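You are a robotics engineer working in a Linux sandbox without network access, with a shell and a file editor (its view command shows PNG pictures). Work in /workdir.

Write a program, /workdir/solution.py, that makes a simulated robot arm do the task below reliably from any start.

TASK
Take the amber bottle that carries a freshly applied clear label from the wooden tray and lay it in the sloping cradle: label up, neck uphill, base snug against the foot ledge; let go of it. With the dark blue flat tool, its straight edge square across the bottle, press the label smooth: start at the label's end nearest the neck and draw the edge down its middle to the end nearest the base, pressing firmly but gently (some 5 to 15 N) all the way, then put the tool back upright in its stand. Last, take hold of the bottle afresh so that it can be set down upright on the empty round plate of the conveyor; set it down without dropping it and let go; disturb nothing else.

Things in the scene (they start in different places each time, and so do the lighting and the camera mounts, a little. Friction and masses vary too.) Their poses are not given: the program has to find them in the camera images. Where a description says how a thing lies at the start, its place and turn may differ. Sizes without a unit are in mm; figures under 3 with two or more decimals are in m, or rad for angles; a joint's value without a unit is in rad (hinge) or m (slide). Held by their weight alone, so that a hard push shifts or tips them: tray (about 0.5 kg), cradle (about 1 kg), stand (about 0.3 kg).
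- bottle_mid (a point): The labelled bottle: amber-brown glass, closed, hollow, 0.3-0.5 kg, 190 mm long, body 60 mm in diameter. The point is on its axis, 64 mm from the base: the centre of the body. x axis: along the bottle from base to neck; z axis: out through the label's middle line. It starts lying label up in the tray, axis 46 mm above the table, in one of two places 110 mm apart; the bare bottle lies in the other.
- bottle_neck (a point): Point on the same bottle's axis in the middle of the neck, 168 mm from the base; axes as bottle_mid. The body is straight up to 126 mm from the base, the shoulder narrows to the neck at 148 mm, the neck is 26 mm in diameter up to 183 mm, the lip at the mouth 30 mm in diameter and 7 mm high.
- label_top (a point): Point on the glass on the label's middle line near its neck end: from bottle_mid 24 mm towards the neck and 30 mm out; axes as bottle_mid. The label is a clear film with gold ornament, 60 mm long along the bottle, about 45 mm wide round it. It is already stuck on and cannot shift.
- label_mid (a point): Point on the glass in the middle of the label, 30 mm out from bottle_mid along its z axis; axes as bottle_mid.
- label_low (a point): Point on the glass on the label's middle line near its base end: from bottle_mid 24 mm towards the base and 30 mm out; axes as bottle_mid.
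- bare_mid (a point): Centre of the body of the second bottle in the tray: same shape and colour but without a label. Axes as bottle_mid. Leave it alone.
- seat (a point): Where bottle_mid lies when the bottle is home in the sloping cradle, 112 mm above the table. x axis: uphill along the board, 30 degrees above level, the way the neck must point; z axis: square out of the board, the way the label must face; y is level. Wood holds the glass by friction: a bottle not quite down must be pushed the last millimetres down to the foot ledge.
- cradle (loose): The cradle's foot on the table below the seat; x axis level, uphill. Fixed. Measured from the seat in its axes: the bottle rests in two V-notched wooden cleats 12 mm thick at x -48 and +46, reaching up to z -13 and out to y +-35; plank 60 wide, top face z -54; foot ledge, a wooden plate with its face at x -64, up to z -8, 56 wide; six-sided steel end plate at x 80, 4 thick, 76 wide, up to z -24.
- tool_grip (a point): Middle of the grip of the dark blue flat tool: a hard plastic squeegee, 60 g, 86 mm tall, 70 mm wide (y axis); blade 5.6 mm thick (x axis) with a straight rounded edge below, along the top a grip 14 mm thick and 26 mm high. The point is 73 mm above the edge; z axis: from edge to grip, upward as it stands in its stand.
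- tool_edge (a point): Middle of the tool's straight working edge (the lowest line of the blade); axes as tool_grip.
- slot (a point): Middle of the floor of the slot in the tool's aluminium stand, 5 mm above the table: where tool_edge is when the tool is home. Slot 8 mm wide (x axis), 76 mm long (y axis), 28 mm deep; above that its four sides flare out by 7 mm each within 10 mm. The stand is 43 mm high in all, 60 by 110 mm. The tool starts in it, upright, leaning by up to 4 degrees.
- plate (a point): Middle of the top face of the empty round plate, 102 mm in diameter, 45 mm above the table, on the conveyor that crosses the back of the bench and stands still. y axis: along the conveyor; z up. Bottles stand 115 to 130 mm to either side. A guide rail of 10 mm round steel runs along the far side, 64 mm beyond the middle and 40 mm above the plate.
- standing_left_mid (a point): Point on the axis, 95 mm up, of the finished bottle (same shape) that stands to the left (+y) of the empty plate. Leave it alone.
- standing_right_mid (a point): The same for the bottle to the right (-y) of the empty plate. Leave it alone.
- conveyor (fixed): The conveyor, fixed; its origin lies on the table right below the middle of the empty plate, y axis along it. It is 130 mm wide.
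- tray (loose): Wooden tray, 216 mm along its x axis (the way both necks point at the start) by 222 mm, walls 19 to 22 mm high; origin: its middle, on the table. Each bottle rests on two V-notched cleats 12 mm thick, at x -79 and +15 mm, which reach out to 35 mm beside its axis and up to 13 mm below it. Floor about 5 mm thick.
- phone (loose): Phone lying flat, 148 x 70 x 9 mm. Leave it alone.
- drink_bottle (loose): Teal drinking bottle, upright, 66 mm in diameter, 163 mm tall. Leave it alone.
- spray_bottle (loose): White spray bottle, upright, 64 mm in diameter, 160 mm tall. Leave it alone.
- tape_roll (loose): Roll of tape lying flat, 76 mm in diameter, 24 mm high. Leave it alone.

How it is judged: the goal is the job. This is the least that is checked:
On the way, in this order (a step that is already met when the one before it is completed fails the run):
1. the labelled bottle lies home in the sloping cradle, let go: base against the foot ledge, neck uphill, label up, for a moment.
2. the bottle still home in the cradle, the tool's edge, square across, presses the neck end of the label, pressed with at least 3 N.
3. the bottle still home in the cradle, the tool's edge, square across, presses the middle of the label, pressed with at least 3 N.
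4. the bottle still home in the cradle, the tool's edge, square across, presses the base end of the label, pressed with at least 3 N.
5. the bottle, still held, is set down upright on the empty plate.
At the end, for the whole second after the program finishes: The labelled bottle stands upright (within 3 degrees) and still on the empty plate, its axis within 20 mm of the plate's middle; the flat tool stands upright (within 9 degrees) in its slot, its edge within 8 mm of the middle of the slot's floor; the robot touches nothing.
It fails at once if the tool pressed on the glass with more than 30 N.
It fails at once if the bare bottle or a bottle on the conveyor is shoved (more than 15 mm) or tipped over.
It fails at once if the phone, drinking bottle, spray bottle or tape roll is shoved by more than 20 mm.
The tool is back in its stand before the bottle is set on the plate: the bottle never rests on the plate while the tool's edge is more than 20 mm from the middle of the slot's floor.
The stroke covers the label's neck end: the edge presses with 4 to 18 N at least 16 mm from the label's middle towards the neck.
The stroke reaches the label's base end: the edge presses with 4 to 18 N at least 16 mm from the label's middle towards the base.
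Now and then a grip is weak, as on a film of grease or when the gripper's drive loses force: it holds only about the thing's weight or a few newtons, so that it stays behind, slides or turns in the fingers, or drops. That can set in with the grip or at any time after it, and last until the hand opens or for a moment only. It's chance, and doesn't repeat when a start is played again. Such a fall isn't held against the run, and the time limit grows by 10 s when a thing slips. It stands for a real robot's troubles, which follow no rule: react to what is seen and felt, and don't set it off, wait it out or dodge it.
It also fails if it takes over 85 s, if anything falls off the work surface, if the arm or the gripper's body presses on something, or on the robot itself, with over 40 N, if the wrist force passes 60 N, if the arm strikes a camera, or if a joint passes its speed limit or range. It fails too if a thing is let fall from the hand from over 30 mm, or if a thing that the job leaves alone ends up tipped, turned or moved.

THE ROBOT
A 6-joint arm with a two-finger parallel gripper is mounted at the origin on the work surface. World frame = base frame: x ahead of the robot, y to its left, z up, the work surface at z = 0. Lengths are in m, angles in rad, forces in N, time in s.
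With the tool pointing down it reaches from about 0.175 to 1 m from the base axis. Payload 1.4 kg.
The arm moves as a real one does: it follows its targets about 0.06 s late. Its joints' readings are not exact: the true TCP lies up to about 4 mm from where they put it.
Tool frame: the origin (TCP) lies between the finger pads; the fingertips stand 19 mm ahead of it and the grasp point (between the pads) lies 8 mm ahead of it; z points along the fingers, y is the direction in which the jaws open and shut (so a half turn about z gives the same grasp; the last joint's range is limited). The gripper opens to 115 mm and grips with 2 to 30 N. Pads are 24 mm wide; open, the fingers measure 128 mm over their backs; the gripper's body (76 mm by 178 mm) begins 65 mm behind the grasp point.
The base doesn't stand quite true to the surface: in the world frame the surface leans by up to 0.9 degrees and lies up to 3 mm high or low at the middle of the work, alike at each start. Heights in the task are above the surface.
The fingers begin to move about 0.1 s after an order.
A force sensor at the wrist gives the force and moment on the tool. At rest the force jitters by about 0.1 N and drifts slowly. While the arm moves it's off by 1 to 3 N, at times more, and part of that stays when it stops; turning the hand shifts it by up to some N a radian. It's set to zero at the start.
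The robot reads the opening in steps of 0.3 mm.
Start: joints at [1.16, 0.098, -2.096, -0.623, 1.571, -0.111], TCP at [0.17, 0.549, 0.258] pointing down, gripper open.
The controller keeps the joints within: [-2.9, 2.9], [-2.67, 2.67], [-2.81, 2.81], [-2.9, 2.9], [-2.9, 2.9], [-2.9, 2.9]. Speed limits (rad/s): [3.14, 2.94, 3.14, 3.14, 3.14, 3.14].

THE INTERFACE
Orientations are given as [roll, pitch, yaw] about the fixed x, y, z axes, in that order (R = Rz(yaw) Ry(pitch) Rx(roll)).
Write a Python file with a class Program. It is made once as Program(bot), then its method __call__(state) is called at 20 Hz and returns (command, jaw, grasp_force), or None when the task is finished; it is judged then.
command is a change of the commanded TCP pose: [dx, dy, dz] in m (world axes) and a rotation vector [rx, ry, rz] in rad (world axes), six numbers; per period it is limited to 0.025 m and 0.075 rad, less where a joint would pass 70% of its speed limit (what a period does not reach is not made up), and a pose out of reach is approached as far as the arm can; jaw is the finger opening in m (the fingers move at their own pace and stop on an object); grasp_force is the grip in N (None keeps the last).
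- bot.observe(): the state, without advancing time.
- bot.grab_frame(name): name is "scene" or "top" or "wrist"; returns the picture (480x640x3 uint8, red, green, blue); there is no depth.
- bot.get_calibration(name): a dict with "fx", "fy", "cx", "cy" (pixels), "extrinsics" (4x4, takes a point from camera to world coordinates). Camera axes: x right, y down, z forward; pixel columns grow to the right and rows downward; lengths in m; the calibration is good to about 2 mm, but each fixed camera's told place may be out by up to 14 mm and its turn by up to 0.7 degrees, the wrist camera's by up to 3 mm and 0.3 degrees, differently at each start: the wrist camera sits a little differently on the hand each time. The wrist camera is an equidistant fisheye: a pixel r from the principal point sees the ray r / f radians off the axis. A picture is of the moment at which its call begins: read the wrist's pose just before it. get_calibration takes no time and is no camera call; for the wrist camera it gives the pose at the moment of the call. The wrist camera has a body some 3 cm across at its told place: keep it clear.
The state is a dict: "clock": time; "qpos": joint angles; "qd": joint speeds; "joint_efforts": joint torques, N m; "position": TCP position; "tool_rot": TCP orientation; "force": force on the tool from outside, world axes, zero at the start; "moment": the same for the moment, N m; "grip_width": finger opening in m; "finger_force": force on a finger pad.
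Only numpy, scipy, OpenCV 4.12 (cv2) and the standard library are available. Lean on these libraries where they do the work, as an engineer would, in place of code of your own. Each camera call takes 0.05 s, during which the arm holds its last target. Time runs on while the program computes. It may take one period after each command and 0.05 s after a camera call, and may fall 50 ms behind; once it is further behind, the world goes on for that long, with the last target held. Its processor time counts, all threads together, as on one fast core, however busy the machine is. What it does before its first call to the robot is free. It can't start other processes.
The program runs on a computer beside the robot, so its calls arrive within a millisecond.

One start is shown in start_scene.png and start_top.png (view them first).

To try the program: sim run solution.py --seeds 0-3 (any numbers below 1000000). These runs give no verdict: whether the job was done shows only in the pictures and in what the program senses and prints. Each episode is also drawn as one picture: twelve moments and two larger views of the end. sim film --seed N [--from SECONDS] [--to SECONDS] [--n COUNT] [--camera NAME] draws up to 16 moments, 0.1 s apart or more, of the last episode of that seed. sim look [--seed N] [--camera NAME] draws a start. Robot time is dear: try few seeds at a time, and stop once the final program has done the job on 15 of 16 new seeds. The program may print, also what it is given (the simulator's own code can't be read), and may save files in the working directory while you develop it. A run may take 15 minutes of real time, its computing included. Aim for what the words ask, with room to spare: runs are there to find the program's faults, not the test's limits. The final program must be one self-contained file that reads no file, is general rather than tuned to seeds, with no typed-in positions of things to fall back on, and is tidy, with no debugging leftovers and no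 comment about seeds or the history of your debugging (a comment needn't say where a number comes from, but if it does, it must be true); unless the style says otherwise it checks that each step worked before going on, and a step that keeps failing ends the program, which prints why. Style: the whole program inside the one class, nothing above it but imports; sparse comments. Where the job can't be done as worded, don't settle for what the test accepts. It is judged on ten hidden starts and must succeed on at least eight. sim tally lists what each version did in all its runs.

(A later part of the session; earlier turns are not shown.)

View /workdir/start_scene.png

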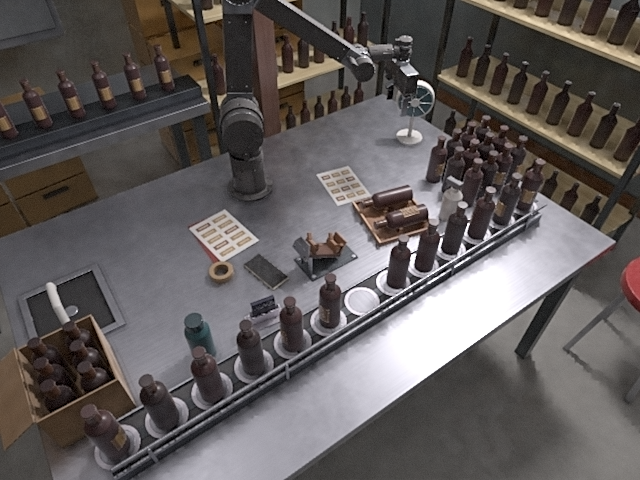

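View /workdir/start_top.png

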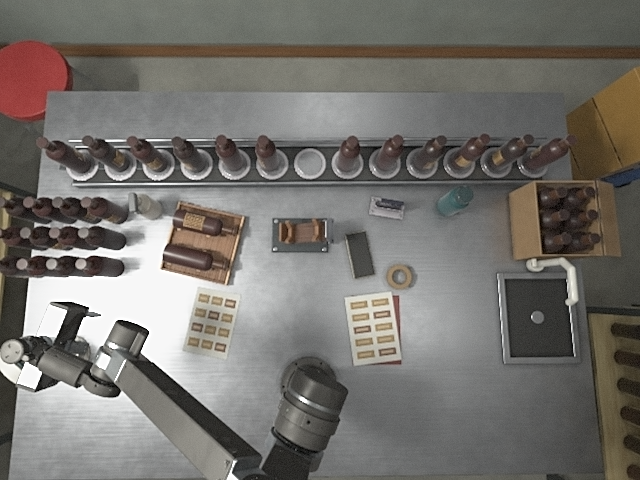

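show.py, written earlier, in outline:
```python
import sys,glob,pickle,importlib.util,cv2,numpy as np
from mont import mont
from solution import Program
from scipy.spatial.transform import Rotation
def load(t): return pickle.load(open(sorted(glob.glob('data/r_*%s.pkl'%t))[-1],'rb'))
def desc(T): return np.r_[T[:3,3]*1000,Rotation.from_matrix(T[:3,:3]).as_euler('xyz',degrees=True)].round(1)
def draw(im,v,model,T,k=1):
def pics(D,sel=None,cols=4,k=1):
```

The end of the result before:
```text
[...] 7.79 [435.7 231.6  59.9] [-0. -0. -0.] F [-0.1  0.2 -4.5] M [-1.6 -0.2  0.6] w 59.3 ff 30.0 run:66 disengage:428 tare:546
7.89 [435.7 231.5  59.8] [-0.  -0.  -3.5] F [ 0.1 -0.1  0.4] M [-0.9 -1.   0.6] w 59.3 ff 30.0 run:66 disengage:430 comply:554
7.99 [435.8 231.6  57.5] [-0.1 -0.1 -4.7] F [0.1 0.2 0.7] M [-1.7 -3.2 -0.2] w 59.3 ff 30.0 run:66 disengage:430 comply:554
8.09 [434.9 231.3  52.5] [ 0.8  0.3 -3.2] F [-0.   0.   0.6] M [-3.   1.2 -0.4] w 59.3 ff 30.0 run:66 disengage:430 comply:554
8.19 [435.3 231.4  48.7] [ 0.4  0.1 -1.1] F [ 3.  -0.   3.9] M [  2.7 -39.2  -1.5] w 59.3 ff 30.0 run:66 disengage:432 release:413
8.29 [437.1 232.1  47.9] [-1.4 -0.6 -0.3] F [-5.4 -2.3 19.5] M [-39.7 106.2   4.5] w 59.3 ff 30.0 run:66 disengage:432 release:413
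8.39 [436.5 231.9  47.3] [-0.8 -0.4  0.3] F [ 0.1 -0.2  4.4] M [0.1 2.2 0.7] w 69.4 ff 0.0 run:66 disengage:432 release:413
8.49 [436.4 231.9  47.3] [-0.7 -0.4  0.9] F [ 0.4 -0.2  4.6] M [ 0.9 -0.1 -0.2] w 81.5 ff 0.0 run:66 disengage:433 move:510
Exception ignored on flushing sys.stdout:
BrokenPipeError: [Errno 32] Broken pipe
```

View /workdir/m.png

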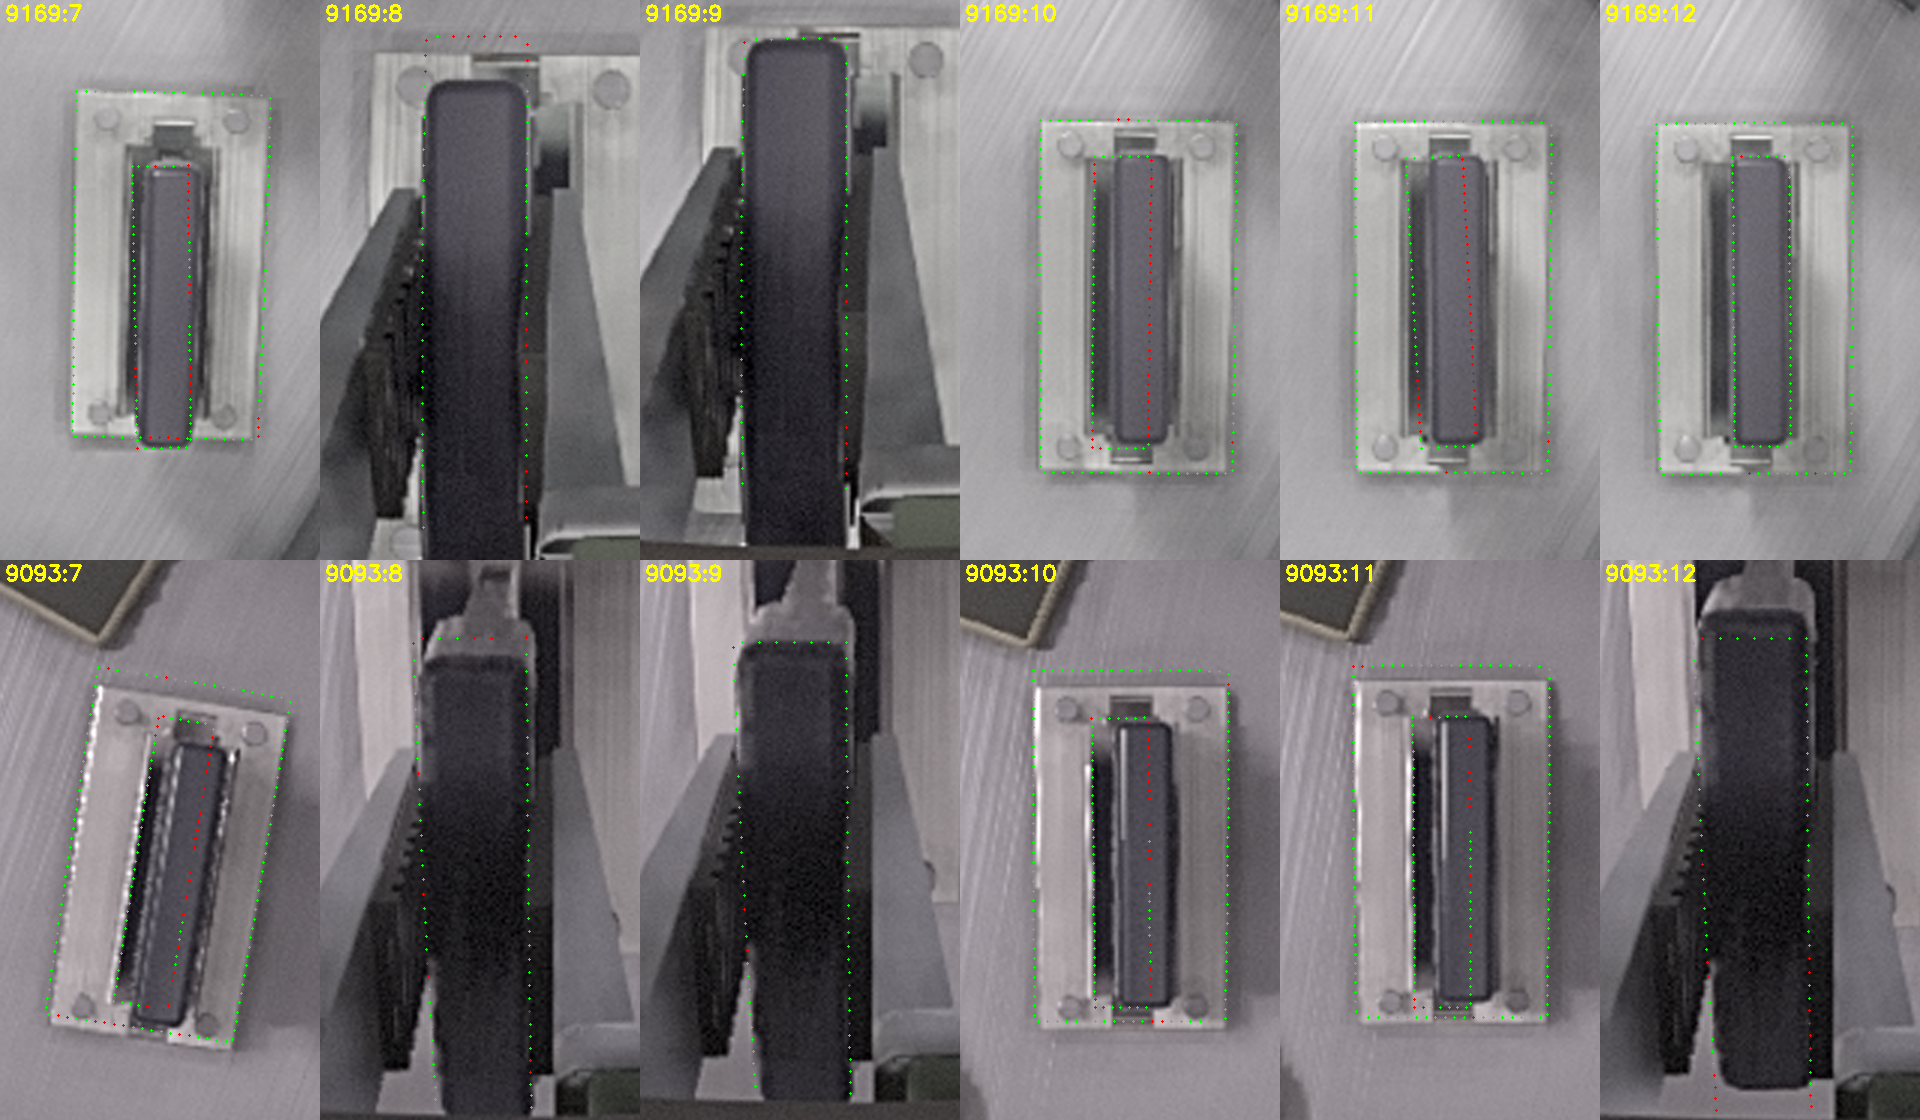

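```bash
cd /workdir; python3 - <<'E'
from show import *
D=load('2555'); seen=set(); F=[]
for f in D['fits']:
    if f[1][0] not in seen: F.append(f); seen.add(f[1][0])
D['fits']=F; pics(D,[3,4,5,12],2,2)
E
python3 show.py 2663 t 9 13.5 2; python3 show.py 2663 t 22 28 3; python3 - <<'E'
from show import *
print('\n'.join(load('2663')['out']))
E
```

View /workdir/m.png

```text
9.04 [415.7  57.  152.6] [ 0.2 -0.3 -0.3] F [-0.1  0.1 -3.8] M [ 57.  -17.4  -0.3] w 59.3 ff 30.0 run:62 load_cradle:173 move:510
9.19 [415.7  56.9 152.7] [ 0.2 -0.1 -1.4] F [-0.1 -0.1 -3.8] M [ 56.9 -16.   -1.5] w 59.3 ff 30.0 run:62 load_cradle:173 move:510
9.29 [416.5  57.  152.8] [-0.5  0.2 -4.2] F [-0.3 -0.1 -3.4] M [ 56.3 -15.9   0.2] w 59.3 ff 30.0 run:62 load_cradle:173 move:510
9.39 [417.1  57.1 150.8] [-1.1  0.7 -6.3] F [-0.2 -0.3 -3.5] M [ 54.6 -17.2   0.3] w 59.3 ff 30.0 run:62 load_cradle:173 move:510
9.49 [416.7  57.5 146.1] [-0.6  1.  -6.2] F [-0.1 -0.3 -3.4] M [ 55.8 -17.    0.4] w 59.3 ff 30.0 run:62 load_cradle:173 move:510
9.59 [416.1  58.1 140.4] [ 0.  1. -5.] F [-0.4 -0.2 -3.5] M [ 57.1 -15.9  -0.7] w 59.3 ff 30.0 run:62 load_cradle:173 move:510
9.69 [416.   58.9 135.5] [ 0.3  0.7 -3.5] F [-0.1 -0.3 -3.7] M [ 57.5 -16.7  -0.3] w 59.3 ff 30.0 run:62 load_cradle:173 move:510
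9.79 [416.   59.6 131.8] [ 0.3  0.4 -1.7] F [-0.2  0.1 -4. ] M [ 58.5 -17.    0.4] w 59.3 ff 30.0 run:62 load_cradle:173 move:510
9.89 [416.  60. 130.] [ 0.2  0.1 -0.4] F [-0.  -0.1 -3.9] M [ 59.4 -17.3  -0.1] w 59.3 ff 30.0 run:62 load_cradle:173 move:510
9.99 [416.2  60.1 129.7] [ 0.1 -0.1 -0.1] F [-0.1 -0.1 -3.8] M [ 56.5 -17.5   0.8] w 59.3 ff 30.0 load_cradle:173 move:512 settle:539
10.09 [416.2  60.1 129.7] [ 0.  -0.1 -0.2] F [-0.1 -0.1 -3.6] M [ 57.6 -16.4  -0.6] w 59.3 ff 30.0 run:62 load_cradle:174 tare:546
10.19 [416.2  60.1 129.8] [ 0.1  0.2 -0.4] F [ 0.   0.  -0.1] M [ 56.8 -17.5   0.3] w 59.3 ff 30.0 load_cradle:177 feel:561 comply:554
10.29 [416.2  60.3 129.8] [ 0.3  0.7 -0.8] F [ 0.1 -0.3 -0. ] M [ 56.3 -17.1  -0.8] w 59.3 ff 30.0 load_cradle:177 feel:561 comply:554
10.39 [416.2  60.9 129.8] [ 0.5  0.8 -1.2] F [-0.   0.1 -0.1] M [ 57.4 -16.3  -0.9] w 59.3 ff 30.0 load_cradle:177 feel:561 comply:554
10.49 [416.5  61.7 129.5] [ 0.4  0.7 -1.3] F [-0.4 -0.1  0.1] M [ 56.9 -16.2   1.1] w 59.3 ff 30.0 load_cradle:177 feel:561 comply:554
10.59 [416.9  62.4 129. ] [ 0.2  0.6 -1.2] F [-0.1  0.  -0.2] M [ 57.7 -17.5  -1. ] w 59.3 ff 30.0 load_cradle:177 feel:561 comply:554
10.69 [417.1  63.1 128.4] [ 0.2  0.6 -1. ] F [ 0.1 -0.1 -0.2] M [ 57.3 -17.5   0.1] w 59.3 ff 30.0 load_cradle:177 feel:561 comply:554
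10.79 [417.3  63.7 127.9] [ 0.2  0.6 -0.9] F [-0.1  0.  -0.3] M [ 57.6 -17.1  -0.1] w 59.3 ff 30.0 load_cradle:177 feel:561 comply:554
10.89 [417.5  64.4 127.5] [ 0.2  0.6 -0.9] F [ 0.  -0.1 -0.2] M [ 56.5 -16.7   0. ] w 59.3 ff 30.0 load_cradle:177 feel:561 comply:554
10.99 [417.7  65.1 127.1] [ 0.1  0.6 -0.9] F [ 0.1 -0.1 -0.2] M [ 57.2 -17.    0.2] w 59.3 ff 30.0 load_cradle:177 feel:561 comply:554
11.09 [418.   65.5 126.8] [-0.1 -0.  -0.5] F [-1.4 -2.9  2.5] M [-6.2 12.3 -3. ] w 59.3 ff 30.0 load_cradle:177 feel:563 comply:554
11.19 [418.1  65.7 126.7] [-0.5 -0.7 -1. ] F [-1.1 -2.1  2.2] M [ 7.2  6.3 -3.5] w 59.3 ff 30.0 load_cradle:178 feel:561 comply:554
11.29 [418.3  65.7 126.7] [-0.9 -1.2 -1.7] F [-1.1 -1.7  1.4] M [18.1  4.4 -3. ] w 59.3 ff 30.0 load_cradle:178 feel:561 comply:554
11.39 [418.2  65.3 126.2] [-0.8 -1.2 -1.8] F [-0.1 -0.8  0.6] M [ 40.5 -14.4   0.2] w 59.3 ff 30.0 load_cradle:178 feel:561 comply:554
11.49 [417.7  64.8 125.2] [-0.4 -1.  -1.5] F [-0.2 -0.1 -0.2] M [ 55.  -16.   -0.6] w 59.3 ff 30.0 load_cradle:178 feel:561 comply:554
11.59 [417.3  64.2 124.2] [-0.2 -0.9 -1.2] F [-0.2 -0.2  0. ] M [ 51.3 -15.1   0.2] w 59.3 ff 30.0 load_cradle:178 feel:561 comply:554
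11.69 [417.2  63.8 123.4] [-0.2 -0.7 -1.2] F [ 0.   0.1 -0.2] M [ 57.6 -17.5  -0.1] w 59.3 ff 30.0 load_cradle:178 feel:561 comply:554
11.79 [417.1  63.3 122.7] [-0.2 -0.6 -1.2] F [-0.1  0.  -0.2] M [ 57.  -16.7  -0.2] w 59.3 ff 30.0 load_cradle:178 feel:561 comply:554
11.89 [417.   62.9 122. ] [-0.2 -0.5 -1.2] F [-0.5  0.   0.9] M [51.4 -4.9 -2.4] w 59.3 ff 30.0 load_cradle:178 feel:561 comply:554
11.99 [416.9  62.5 121.4] [-0.2 -0.1 -0.4] F [-1.9 -0.3  3.1] M [33.8 19.5 -8.5] w 59.3 ff 30.0 load_cradle:178 feel:563 comply:554
12.09 [416.8  62.3 121.1] [-0.3  0.1 -0.2] F [-1.5 -0.3  3.5] M [36.3 12.6 -7.1] w 59.3 ff 30.0 run:62 load_cradle:180 comply:554
12.19 [416.8  62.3 121.1] [-0.3  0.1 -0.2] F [-1.1 -0.2  3.3] M [38.1  4.2 -5.6] w 59.3 ff 30.0 run:62 load_cradle:180 comply:554
12.29 [416.8  62.3 121.1] [-0.4  0.2 -0.4] F [-0.9  0.1  2.9] M [44.4 -0.3 -4.8] w 59.3 ff 30.0 run:62 load_cradle:180 comply:554
12.39 [416.8  62.4 121.2] [-0.4  0.2 -0.5] F [-0.7  0.2  2.6] M [48.8 -3.9 -3.4] w 59.3 ff 30.0 run:62 load_cradle:180 comply:554
12.49 [416.7  62.4 121.1] [-0.3  0.2 -0.5] F [-0.7  0.2  2.4] M [51.  -2.4 -3.2] w 59.3 ff 30.0 run:62 load_cradle:182 release:413
12.59 [416.6  62.3 121.1] [-0.3  0.2 -0.5] F [0.2 0.1 3.3] M [26.6 -8.5  0.5] w 62.8 ff 0.0 run:62 load_cradle:182 release:413
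12.69 [416.6  62.4 121.2] [-0.3  0.2 -0.6] F [0.  0.1 3.3] M [27.6 -7.8 -0.1] w 76.7 ff 0.0 run:62 load_cradle:182 release:413
12.79 [416.6  62.5 121.3] [-0.1  0.7  0.5] F [ 0.1 -0.   3.4] M [27.1 -7.1  0.1] w 84.0 ff 0.0 load_cradle:183 verify_home:189 move:510
12.89 [415.9  62.9 121.6] [1.4 2.8 4.5] F [ 0.2 -0.2  2.9] M [27.6 -6.9  0.5] w 85.0 ff 0.0 load_cradle:183 verify_home:189 move:510
12.99 [415.7  65.1 124.7] [2.8 5.2 9. ] F [ 0.1 -0.1  2.8] M [28.3 -7.6  0.2] w 85.0 ff 0.0 load_cradle:183 verify_home:189 move:510
13.09 [417.5  69.8 132.6] [ 2.7  7.1 11.4] F [-0.2 -0.1  3.1] M [27.3 -7.8  0. ] w 85.0 ff 0.0 load_cradle:183 verify_home:189 move:510
13.19 [419.7  76.4 143.6] [ 2.1  8.9 12.4] F [ 0.2 -0.2  2.8] M [26.8 -8.   0.2] w 85.0 ff 0.0 load_cradle:183 verify_home:189 move:510
13.29 [421.6  84.8 156. ] [ 1.5 10.2 12.1] F [-0.6 -0.8  3.2] M [26.2 -8.4  0.4] w 85.0 ff 0.0 load_cradle:183 verify_home:189 move:510
13.39 [423.2  94.7 168.9] [0.4 9.5 9.2] F [-0.1 -0.3  3.7] M [25.8 -7.5 -0. ] w 85.0 ff 0.0 load_cradle:183 verify_home:189 move:510
13.49 [424.5 104.2 180. ] [-0.8  7.2  4.8] F [0.9 0.4 3.4] M [26.2 -7.3 -1. ] w 85.0 ff 0.0 load_cradle:183 verify_home:189 move:510
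22.14 [429.9 109.8 239. ] [ 0.4 -1.  -5.1] F [ 0.1 -0.7  2.1] M [ 30.2 -10.5  -0.6] w 13.9 ff 29.7 smooth_label:237 stroke:247 move:510
22.29 [430.3 108.7 234.7] [-0.  -0.  -1.2] F [ 0.3 -0.1  3.2] M [ 30.2 -10.1   0.6] w 13.9 ff 29.7 smooth_label:237 stroke:260 move:510
22.49 [430.7 108.8 234.9] [-0.4 -0.1 -2.1] F [ 0.  -0.1  3.1] M [30.3 -9.5 -0.8] w 13.9 ff 29.7 smooth_label:237 stroke:260 move:510
22.64 [431.2 108.9 234.3] [-0.9 -0.2 -3.2] F [ 0.3 -0.2  3.2] M [ 30.  -10.4  -0.2] w 13.9 ff 29.7 smooth_label:237 stroke:260 move:510
22.79 [430.7 108.8 231.6] [-0.4 -0.1 -2.5] F [0.3 0.  3. ] M [ 30.4 -10.    0.4] w 13.9 ff 29.7 smooth_label:237 stroke:260 move:510
22.94 [430.4 108.7 228.9] [-0.1  0.  -1.5] F [ 0.3 -0.2  3.3] M [30.9 -9.7  0.4] w 13.9 ff 29.7 smooth_label:237 stroke:260 move:510
23.09 [430.4 108.7 227.4] [-0.1  0.  -0.7] F [ 0.3 -0.2  2.9] M [ 31.4 -10.4  -0.6] w 13.9 ff 29.7 smooth_label:237 stroke:260 move:510
23.24 [430.4 108.7 227.1] [-0.1  0.  -0.5] F [ 0.3 -0.   2.9] M [ 30.3 -10.2   0.2] w 13.9 ff 29.7 stroke:260 move:512 settle:539
23.39 [430.4 108.7 227.1] [-0.1  0.  -0.5] F [ 0.4 -0.1  3.1] M [ 30.8 -10.9   0.1] w 13.9 ff 29.7 smooth_label:237 stroke:261 tare:546
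23.54 [430.5 108.7 227.1] [-0.4 -0.6 -1.5] F [ 0.  0. -0.] M [ 30.9 -10.    0.5] w 13.9 ff 29.7 smooth_label:237 stroke:265 comply:554
23.69 [430.  108.5 225.9] [-0.1 -0.9 -1.3] F [-0.2 -0.1 -0. ] M [31.  -9.6 -0.2] w 13.9 ff 29.7 smooth_label:237 stroke:265 comply:554
23.84 [429.8 107.9 224.7] [-0.  -0.9 -1.2] F [-0.2  0.2  0. ] M [30.1 -9.5  0.5] w 13.9 ff 29.7 smooth_label:237 stroke:265 comply:554
23.99 [429.8 107.1 223.7] [-0.1 -0.7 -1.2] F [-0.3 -0.   0. ] M [ 30.4 -10.8  -0.6] w 13.9 ff 29.7 smooth_label:237 stroke:265 comply:554
24.14 [430.  106.6 223.1] [-0.4 -0.4 -1.5] F [-0.6  1.7  3.1] M [ 29.3  10.3 -10.3] w 13.9 ff 29.7 smooth_label:237 stroke:269 comply:554
24.29 [430.4 106.6 222.8] [-0.8 -0.3 -1.8] F [-1.1  2.6  6.1] M [ 11.1  28.3 -17.8] w 13.9 ff 29.7 smooth_label:237 stroke:269 comply:554
24.44 [430.8 106.8 222.5] [-0.7  1.5 -2.8] F [0.  3.5 6.7] M [31.1  5.2 -8.5] w 13.9 ff 29.8 smooth_label:237 stroke:269 comply:554
24.59 [431.8 108.3 221.3] [-0.9  2.7 -3.2] F [-0.3  1.4 10.9] M [-67.1  32.5  -9.1] w 13.9 ff 29.9 smooth_label:237 stroke:269 comply:554
24.74 [432.9 110.9 219.8] [-1.1  2.9 -3.3] F [-0.1  0.6 10.5] M [-76.6  27.1  -3.1] w 13.9 ff 29.9 smooth_label:237 stroke:269 comply:554
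24.89 [433.7 113.6 218.2] [-1.2  3.  -3.3] F [-0.1  0.8 10.4] M [-79.5  25.6  -2.2] w 13.9 ff 29.9 smooth_label:237 stroke:269 comply:554
25.04 [434.5 116.4 216.6] [-1.2  3.  -3.3] F [ 0.1  1.1 10.7] M [-79.9  23.8  -1.7] w 13.9 ff 29.9 smooth_label:237 stroke:269 comply:554
25.19 [435.3 119.2 215. ] [-1.2  3.  -3.3] F [-0.   0.8 10.5] M [-79.1  24.7  -1.8] w 13.9 ff 29.9 smooth_label:237 stroke:269 comply:554
25.34 [436.1 121.9 213.3] [-1.2  3.  -3.3] F [-0.1  0.6 10.5] M [-79.7  25.1  -2.1] w 13.9 ff 29.9 smooth_label:237 stroke:269 comply:554
25.49 [436.9 124.7 211.7] [-1.2  3.  -3.3] F [-0.   0.5 10.3] M [-78.3  24.   -2.3] w 13.9 ff 29.9 smooth_label:237 stroke:269 comply:554
25.64 [437.7 127.5 210.1] [-1.2  3.  -3.3] F [ 0.1  0.8 10.4] M [-78.6  24.   -2.9] w 13.9 ff 29.9 smooth_label:237 stroke:269 comply:554
25.79 [438.5 130.3 208.5] [-1.2  3.  -3.2] F [-0.   0.8 10.7] M [-79.1  25.   -1.8] w 13.9 ff 29.9 smooth_label:237 stroke:269 comply:554
25.94 [439.2 133.  206.8] [-1.2  2.9 -3.2] F [ 0.   0.4 10.1] M [-77.4  23.6  -1.3] w 13.9 ff 29.9 smooth_label:237 stroke:269 comply:554
26.09 [440.  135.8 205.2] [-1.2  2.9 -3.3] F [-0.2  1.1 10. ] M [-78.7  26.2  -3.1] w 13.9 ff 29.9 smooth_label:237 stroke:269 comply:554
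26.24 [440.8 138.6 203.6] [-1.2  2.9 -3.3] F [-0.2  0.9 10.4] M [-78.7  24.6  -2.6] w 13.9 ff 29.9 smooth_label:237 stroke:269 comply:554
26.39 [441.6 141.3 202. ] [-1.2  2.9 -3.2] F [ 0.3  0.6 10.3] M [-78.7  24.5  -1.9] w 13.9 ff 29.9 smooth_label:237 stroke:269 comply:554
26.54 [442.4 144.1 200.3] [-1.2  2.9 -3.2] F [-0.1  0.9 10.5] M [-79.4  25.   -2.1] w 13.9 ff 29.9 smooth_label:237 stroke:269 comply:554
26.69 [443.2 146.9 198.7] [-1.2  2.9 -3.2] F [ 0.1  0.8 10.3] M [-79.1  24.3  -3. ] w 13.9 ff 29.9 smooth_label:237 stroke:269 comply:554
26.84 [444.  149.7 197.1] [-1.2  2.9 -3.2] F [-0.   0.6 10.4] M [-77.2  24.   -2.2] w 13.9 ff 29.9 smooth_label:237 stroke:269 comply:554
26.99 [444.8 152.4 195.5] [-1.4  2.1 -2.5] F [ 0.3  0.5 10.3] M [-77.9  24.   -2.9] w 13.9 ff 29.9 smooth_label:237 stroke:275 move:510
27.14 [445.1 154.2 194.6] [-1.4  1.7  0.9] F [1.5 1.2 5.4] M [ -9.4 -25.5  14.9] w 13.9 ff 29.9 smooth_label:237 stroke:275 move:510
27.29 [443.  155.5 195.4] [1.6 3.7 6.5] F [-0.5 -0.  -0.7] M [31.1 -8.  -0.8] w 13.9 ff 29.9 smooth_label:237 stroke:275 move:510
27.44 [444.3 159.7 203.2] [1.5 3.6 6.4] F [-0.2 -0.1 -0.5] M [ 30.4 -10.2  -0.3] w 13.9 ff 29.9 smooth_label:237 stroke:275 move:510
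27.59 [446.6 164.6 212.8] [0.2 2.  3.2] F [ 0.1 -0.2 -0.6] M [ 30.5 -10.5   0.3] w 13.9 ff 29.9 smooth_label:237 stroke:275 move:510
27.74 [447.3 167.6 218.3] [-0.2  0.4  0.3] F [ 0.  -0.1 -0.1] M [30.1 -9.9 -0.1] w 13.9 ff 29.9 smooth_label:237 stroke:275 move:510
27.89 [447.3 168.3 219.3] [-0.1 -0.2 -0.6] F [-0.3 -0.3 -0.3] M [30.2 -9.4 -0.5] w 13.9 ff 29.9 stroke:275 move:512 settle:539
0.0 search 0 0.75 [340.0, 345.0, 70.0, 0.0, 0.0, -70.0]
0.0 search 0 0.87 [420.0, 70.0, 75.0, 0.0, 0.0, -100.0]
0.0 search 0 0.9 [685.0, -70.0, 45.0, 0.0, 0.0, 0.0]
0.0 search 0 0.85 [475.0, -375.0, 85.0, 0.0, 0.0, 0.0]
0.0 search 0 0.74 [515.0, -505.0, 90.0, 0.0, 0.0, 0.0]
2.2 search 1 0.89 [419.2, 71.2, 75.0, 0.0, 0.0, -106.0]
2.2 inspect_cradle CRADLE 1 [421.5, 75.0, 114.2, -0.0, 0.0, -105.8] d [-4.3, 1.1, 2.2, -0.0, 0.0, 0.2] q 1.0
3.9 search 2 0.87 [341.9, 357.4, 66.0, 0.0, 0.0, -70.0]
3.9 inspect_tray BOTTLE 2 [339.5, 355.5, 47.5, -2.2, 0.0, -70.6] d [0.9, -2.9, 1.5, -2.2, 0.0, -0.6] q 0.92
3.9 search 2 0.84 [441.5, 393.6, 66.0, 0.0, 0.0, -70.0]
5.8 best_fit ? 3 [340.3, 355.5, 50.2, 2.0, 1.3, -70.6] d [0.3, 0.8, 2.7, 1.9, 1.2, -0.1] q 0.62
6.8 best_fit ? 4 [340.0, 355.6, 62.0, 0.6, 1.6, -70.6] d [-0.4, 0.0, 0.3, 0.5, 0.4, -0.0] q 0.7
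9.0 best_fit ? 5 [420.2, 70.4, 145.6, -0.5, -29.8, -105.8] d [0.0, 0.3, -0.4, -0.2, 0.1, -0.0] q 0.88
9.0 refit_cradle ? 5 [421.4, 75.5, 114.3, -0.0, 0.0, -105.9] d [-0.5, -0.2, 0.1, -0.0, 0.0, -0.0] q 0.98
14.0 best_fit GLASS 6 [420.6, 74.6, 113.5, 0.4, -29.0, -106.4] d [0.9, -0.3, -1.1, 0.1, 0.9, -0.4] q 0.94
14.0 fit_bottle BOTTLE 6 [420.6, 74.7, 113.5, 0.7, -29.2, -106.4] d [-0.1, -0.0, 0.0, 0.3, -0.2, 0.0] q 0.96
14.0 refit_cradle ? 6 [422.0, 78.1, 114.3, -0.0, 0.0, -105.9] d [-2.7, -0.1, 0.1, 0.0, 0.0, 0.0] q 0.72
16.3 search 7 0.91 [478.0, -378.0, 85.0, 0.0, 0.0, -12.0]
16.3 inspect_stand TOOL 7 [477.9, -376.3, 77.9, -0.0, -0.0, -12.1] d [-0.5, 1.7, -0.1, -0.0, -0.0, -0.1] q 0.49
16.3 best_fit STAND 7 [480.9, -376.3, 4.9, 0.0, -0.0, -11.9] d [3.0, 0.6, -0.1, 0.0, -0.0, 0.2] q 0.9
16.3 best_fit STAND 7 [472.2, -374.5, 4.9, 0.0, 0.0, -11.6] d [-0.9, 0.5, -0.1, 0.0, 0.0, 0.5] q 0.47
16.3 best_fit STAND 7 [482.5, -376.5, 4.8, 0.0, 0.0, -11.7] d [-0.4, 0.7, -0.2, 0.0, 0.0, 0.4] q 0.92
18.3 in_hand TOOL 8 [483.9, -378.0, 78.0, 0.0, 0.0, -11.7] d [1.4, -0.4, -0.0, 0.0, 0.0, 0.0] q 0.83
19.3 in_hand TOOL 9 [483.8, -378.0, 95.8, 0.0, 0.0, -11.7] d [0.0, -0.1, -0.0, 0.0, 0.0, 0.0] q 0.83
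22.3 in_hand TOOL 10 [428.2, 104.9, 230.3, 0.1, -30.0, -105.9] d [0.0, -0.6, -0.0, -0.0, 0.0, 0.0] q 0.83
22.3 stroke ? 10 [419.0, 76.8, 113.1, 1.4, -29.2, -106.3] d [-1.7, -2.1, 0.4, 0.7, 0.0, 0.0] q 0.73
30.9 in_hand TOOL 11 [484.3, -377.6, 139.2, 0.0, -0.1, -11.7] d [-0.0, -0.2, -0.0, 0.0, -0.0, 0.0] q 0.79
35.8 search 12 0.92 [480.2, -378.1, 85.0, 0.0, 0.0, -11.7]
35.8 inspect_stand TOOL 12 [479.6, -376.5, 78.0, -0.0, -0.0, -11.9] d [-0.9, 1.5, -0.0, -0.0, -0.0, -0.2] q 0.46
35.8 best_fit STAND 12 [481.5, -376.4, 4.9, -0.0, -0.0, -11.7] d [1.9, 0.4, -0.1, -0.0, -0.0, 0.2] q 0.9
35.8 best_fit STAND 12 [477.6, -375.7, 4.8, 0.0, -0.0, -11.8] d [2.8, 0.3, -0.2, 0.0, -0.0, 0.1] q 0.53
35.8 best_fit STAND 12 [483.3, -376.8, 4.9, 0.0, 0.0, -11.5] d [-1.4, 0.4, -0.1, 0.0, 0.0, 0.5] q 0.9
35.8 best_fit STAND 12 [481.7, -376.4, 4.6, 0.0, 0.0, -11.9] d [-0.8, -0.1, -0.2, -0.0, 0.0, -0.2] q 0.9
37.4 search 13 0.97 [684.0, -57.0, 45.0, 0.0, 0.0, 0.0]
37.4 inspect_plate PLATE 13 [676.5, -57.8, 45.4, 0.0, -0.0, -0.0] d [-7.5, -0.8, 0.4, 0.0, -0.0, -0.0] q 1.0
38.8 deliver BOTTLE 14 [421.2, 74.7, 114.1, 1.4, -29.2, -106.1] d [0.1, 0.6, 0.6, 0.8, 0.0, 0.3] q 0.89
40.6 best_fit ? 15 [422.2, 74.1, 112.9, 0.9, -27.7, -106.1] d [-0.3, 1.1, -1.2, 0.8, 1.5, -0.0] q 0.9
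41.6 best_fit ? 16 [423.3, 77.7, 123.5, 0.6, -27.1, -106.1] d [-0.3, 0.2, -0.3, 0.5, 0.6, -0.0] q 0.91
44.5 best_fit ? 17 [675.0, -57.2, 238.9, -3.1, -89.6, -177.1] d [-0.9, -0.5, -1.0, -0.1, 0.4, 0.0] q 0.92
45.8 best_fit ? 18 [676.0, -57.5, 135.0, 0.0, -89.4, 179.8] d [-0.2, -0.1, -0.7, -0.2, 0.5, 0.0] q 0.91
49.9 best_fit GLASS 19 [674.9, -57.7, 110.4, -59.5, -89.3, -125.0] d [0.8, 0.1, -1.2, -1.0, 0.4, 0.6] q 0.99
49.9 fit_bottle BOTTLE 19 [674.6, -57.6, 109.6, -55.3, -89.3, -123.4] d [-0.7, -0.1, -0.3, -2.1, -0.0, 0.0] q 0.96
```

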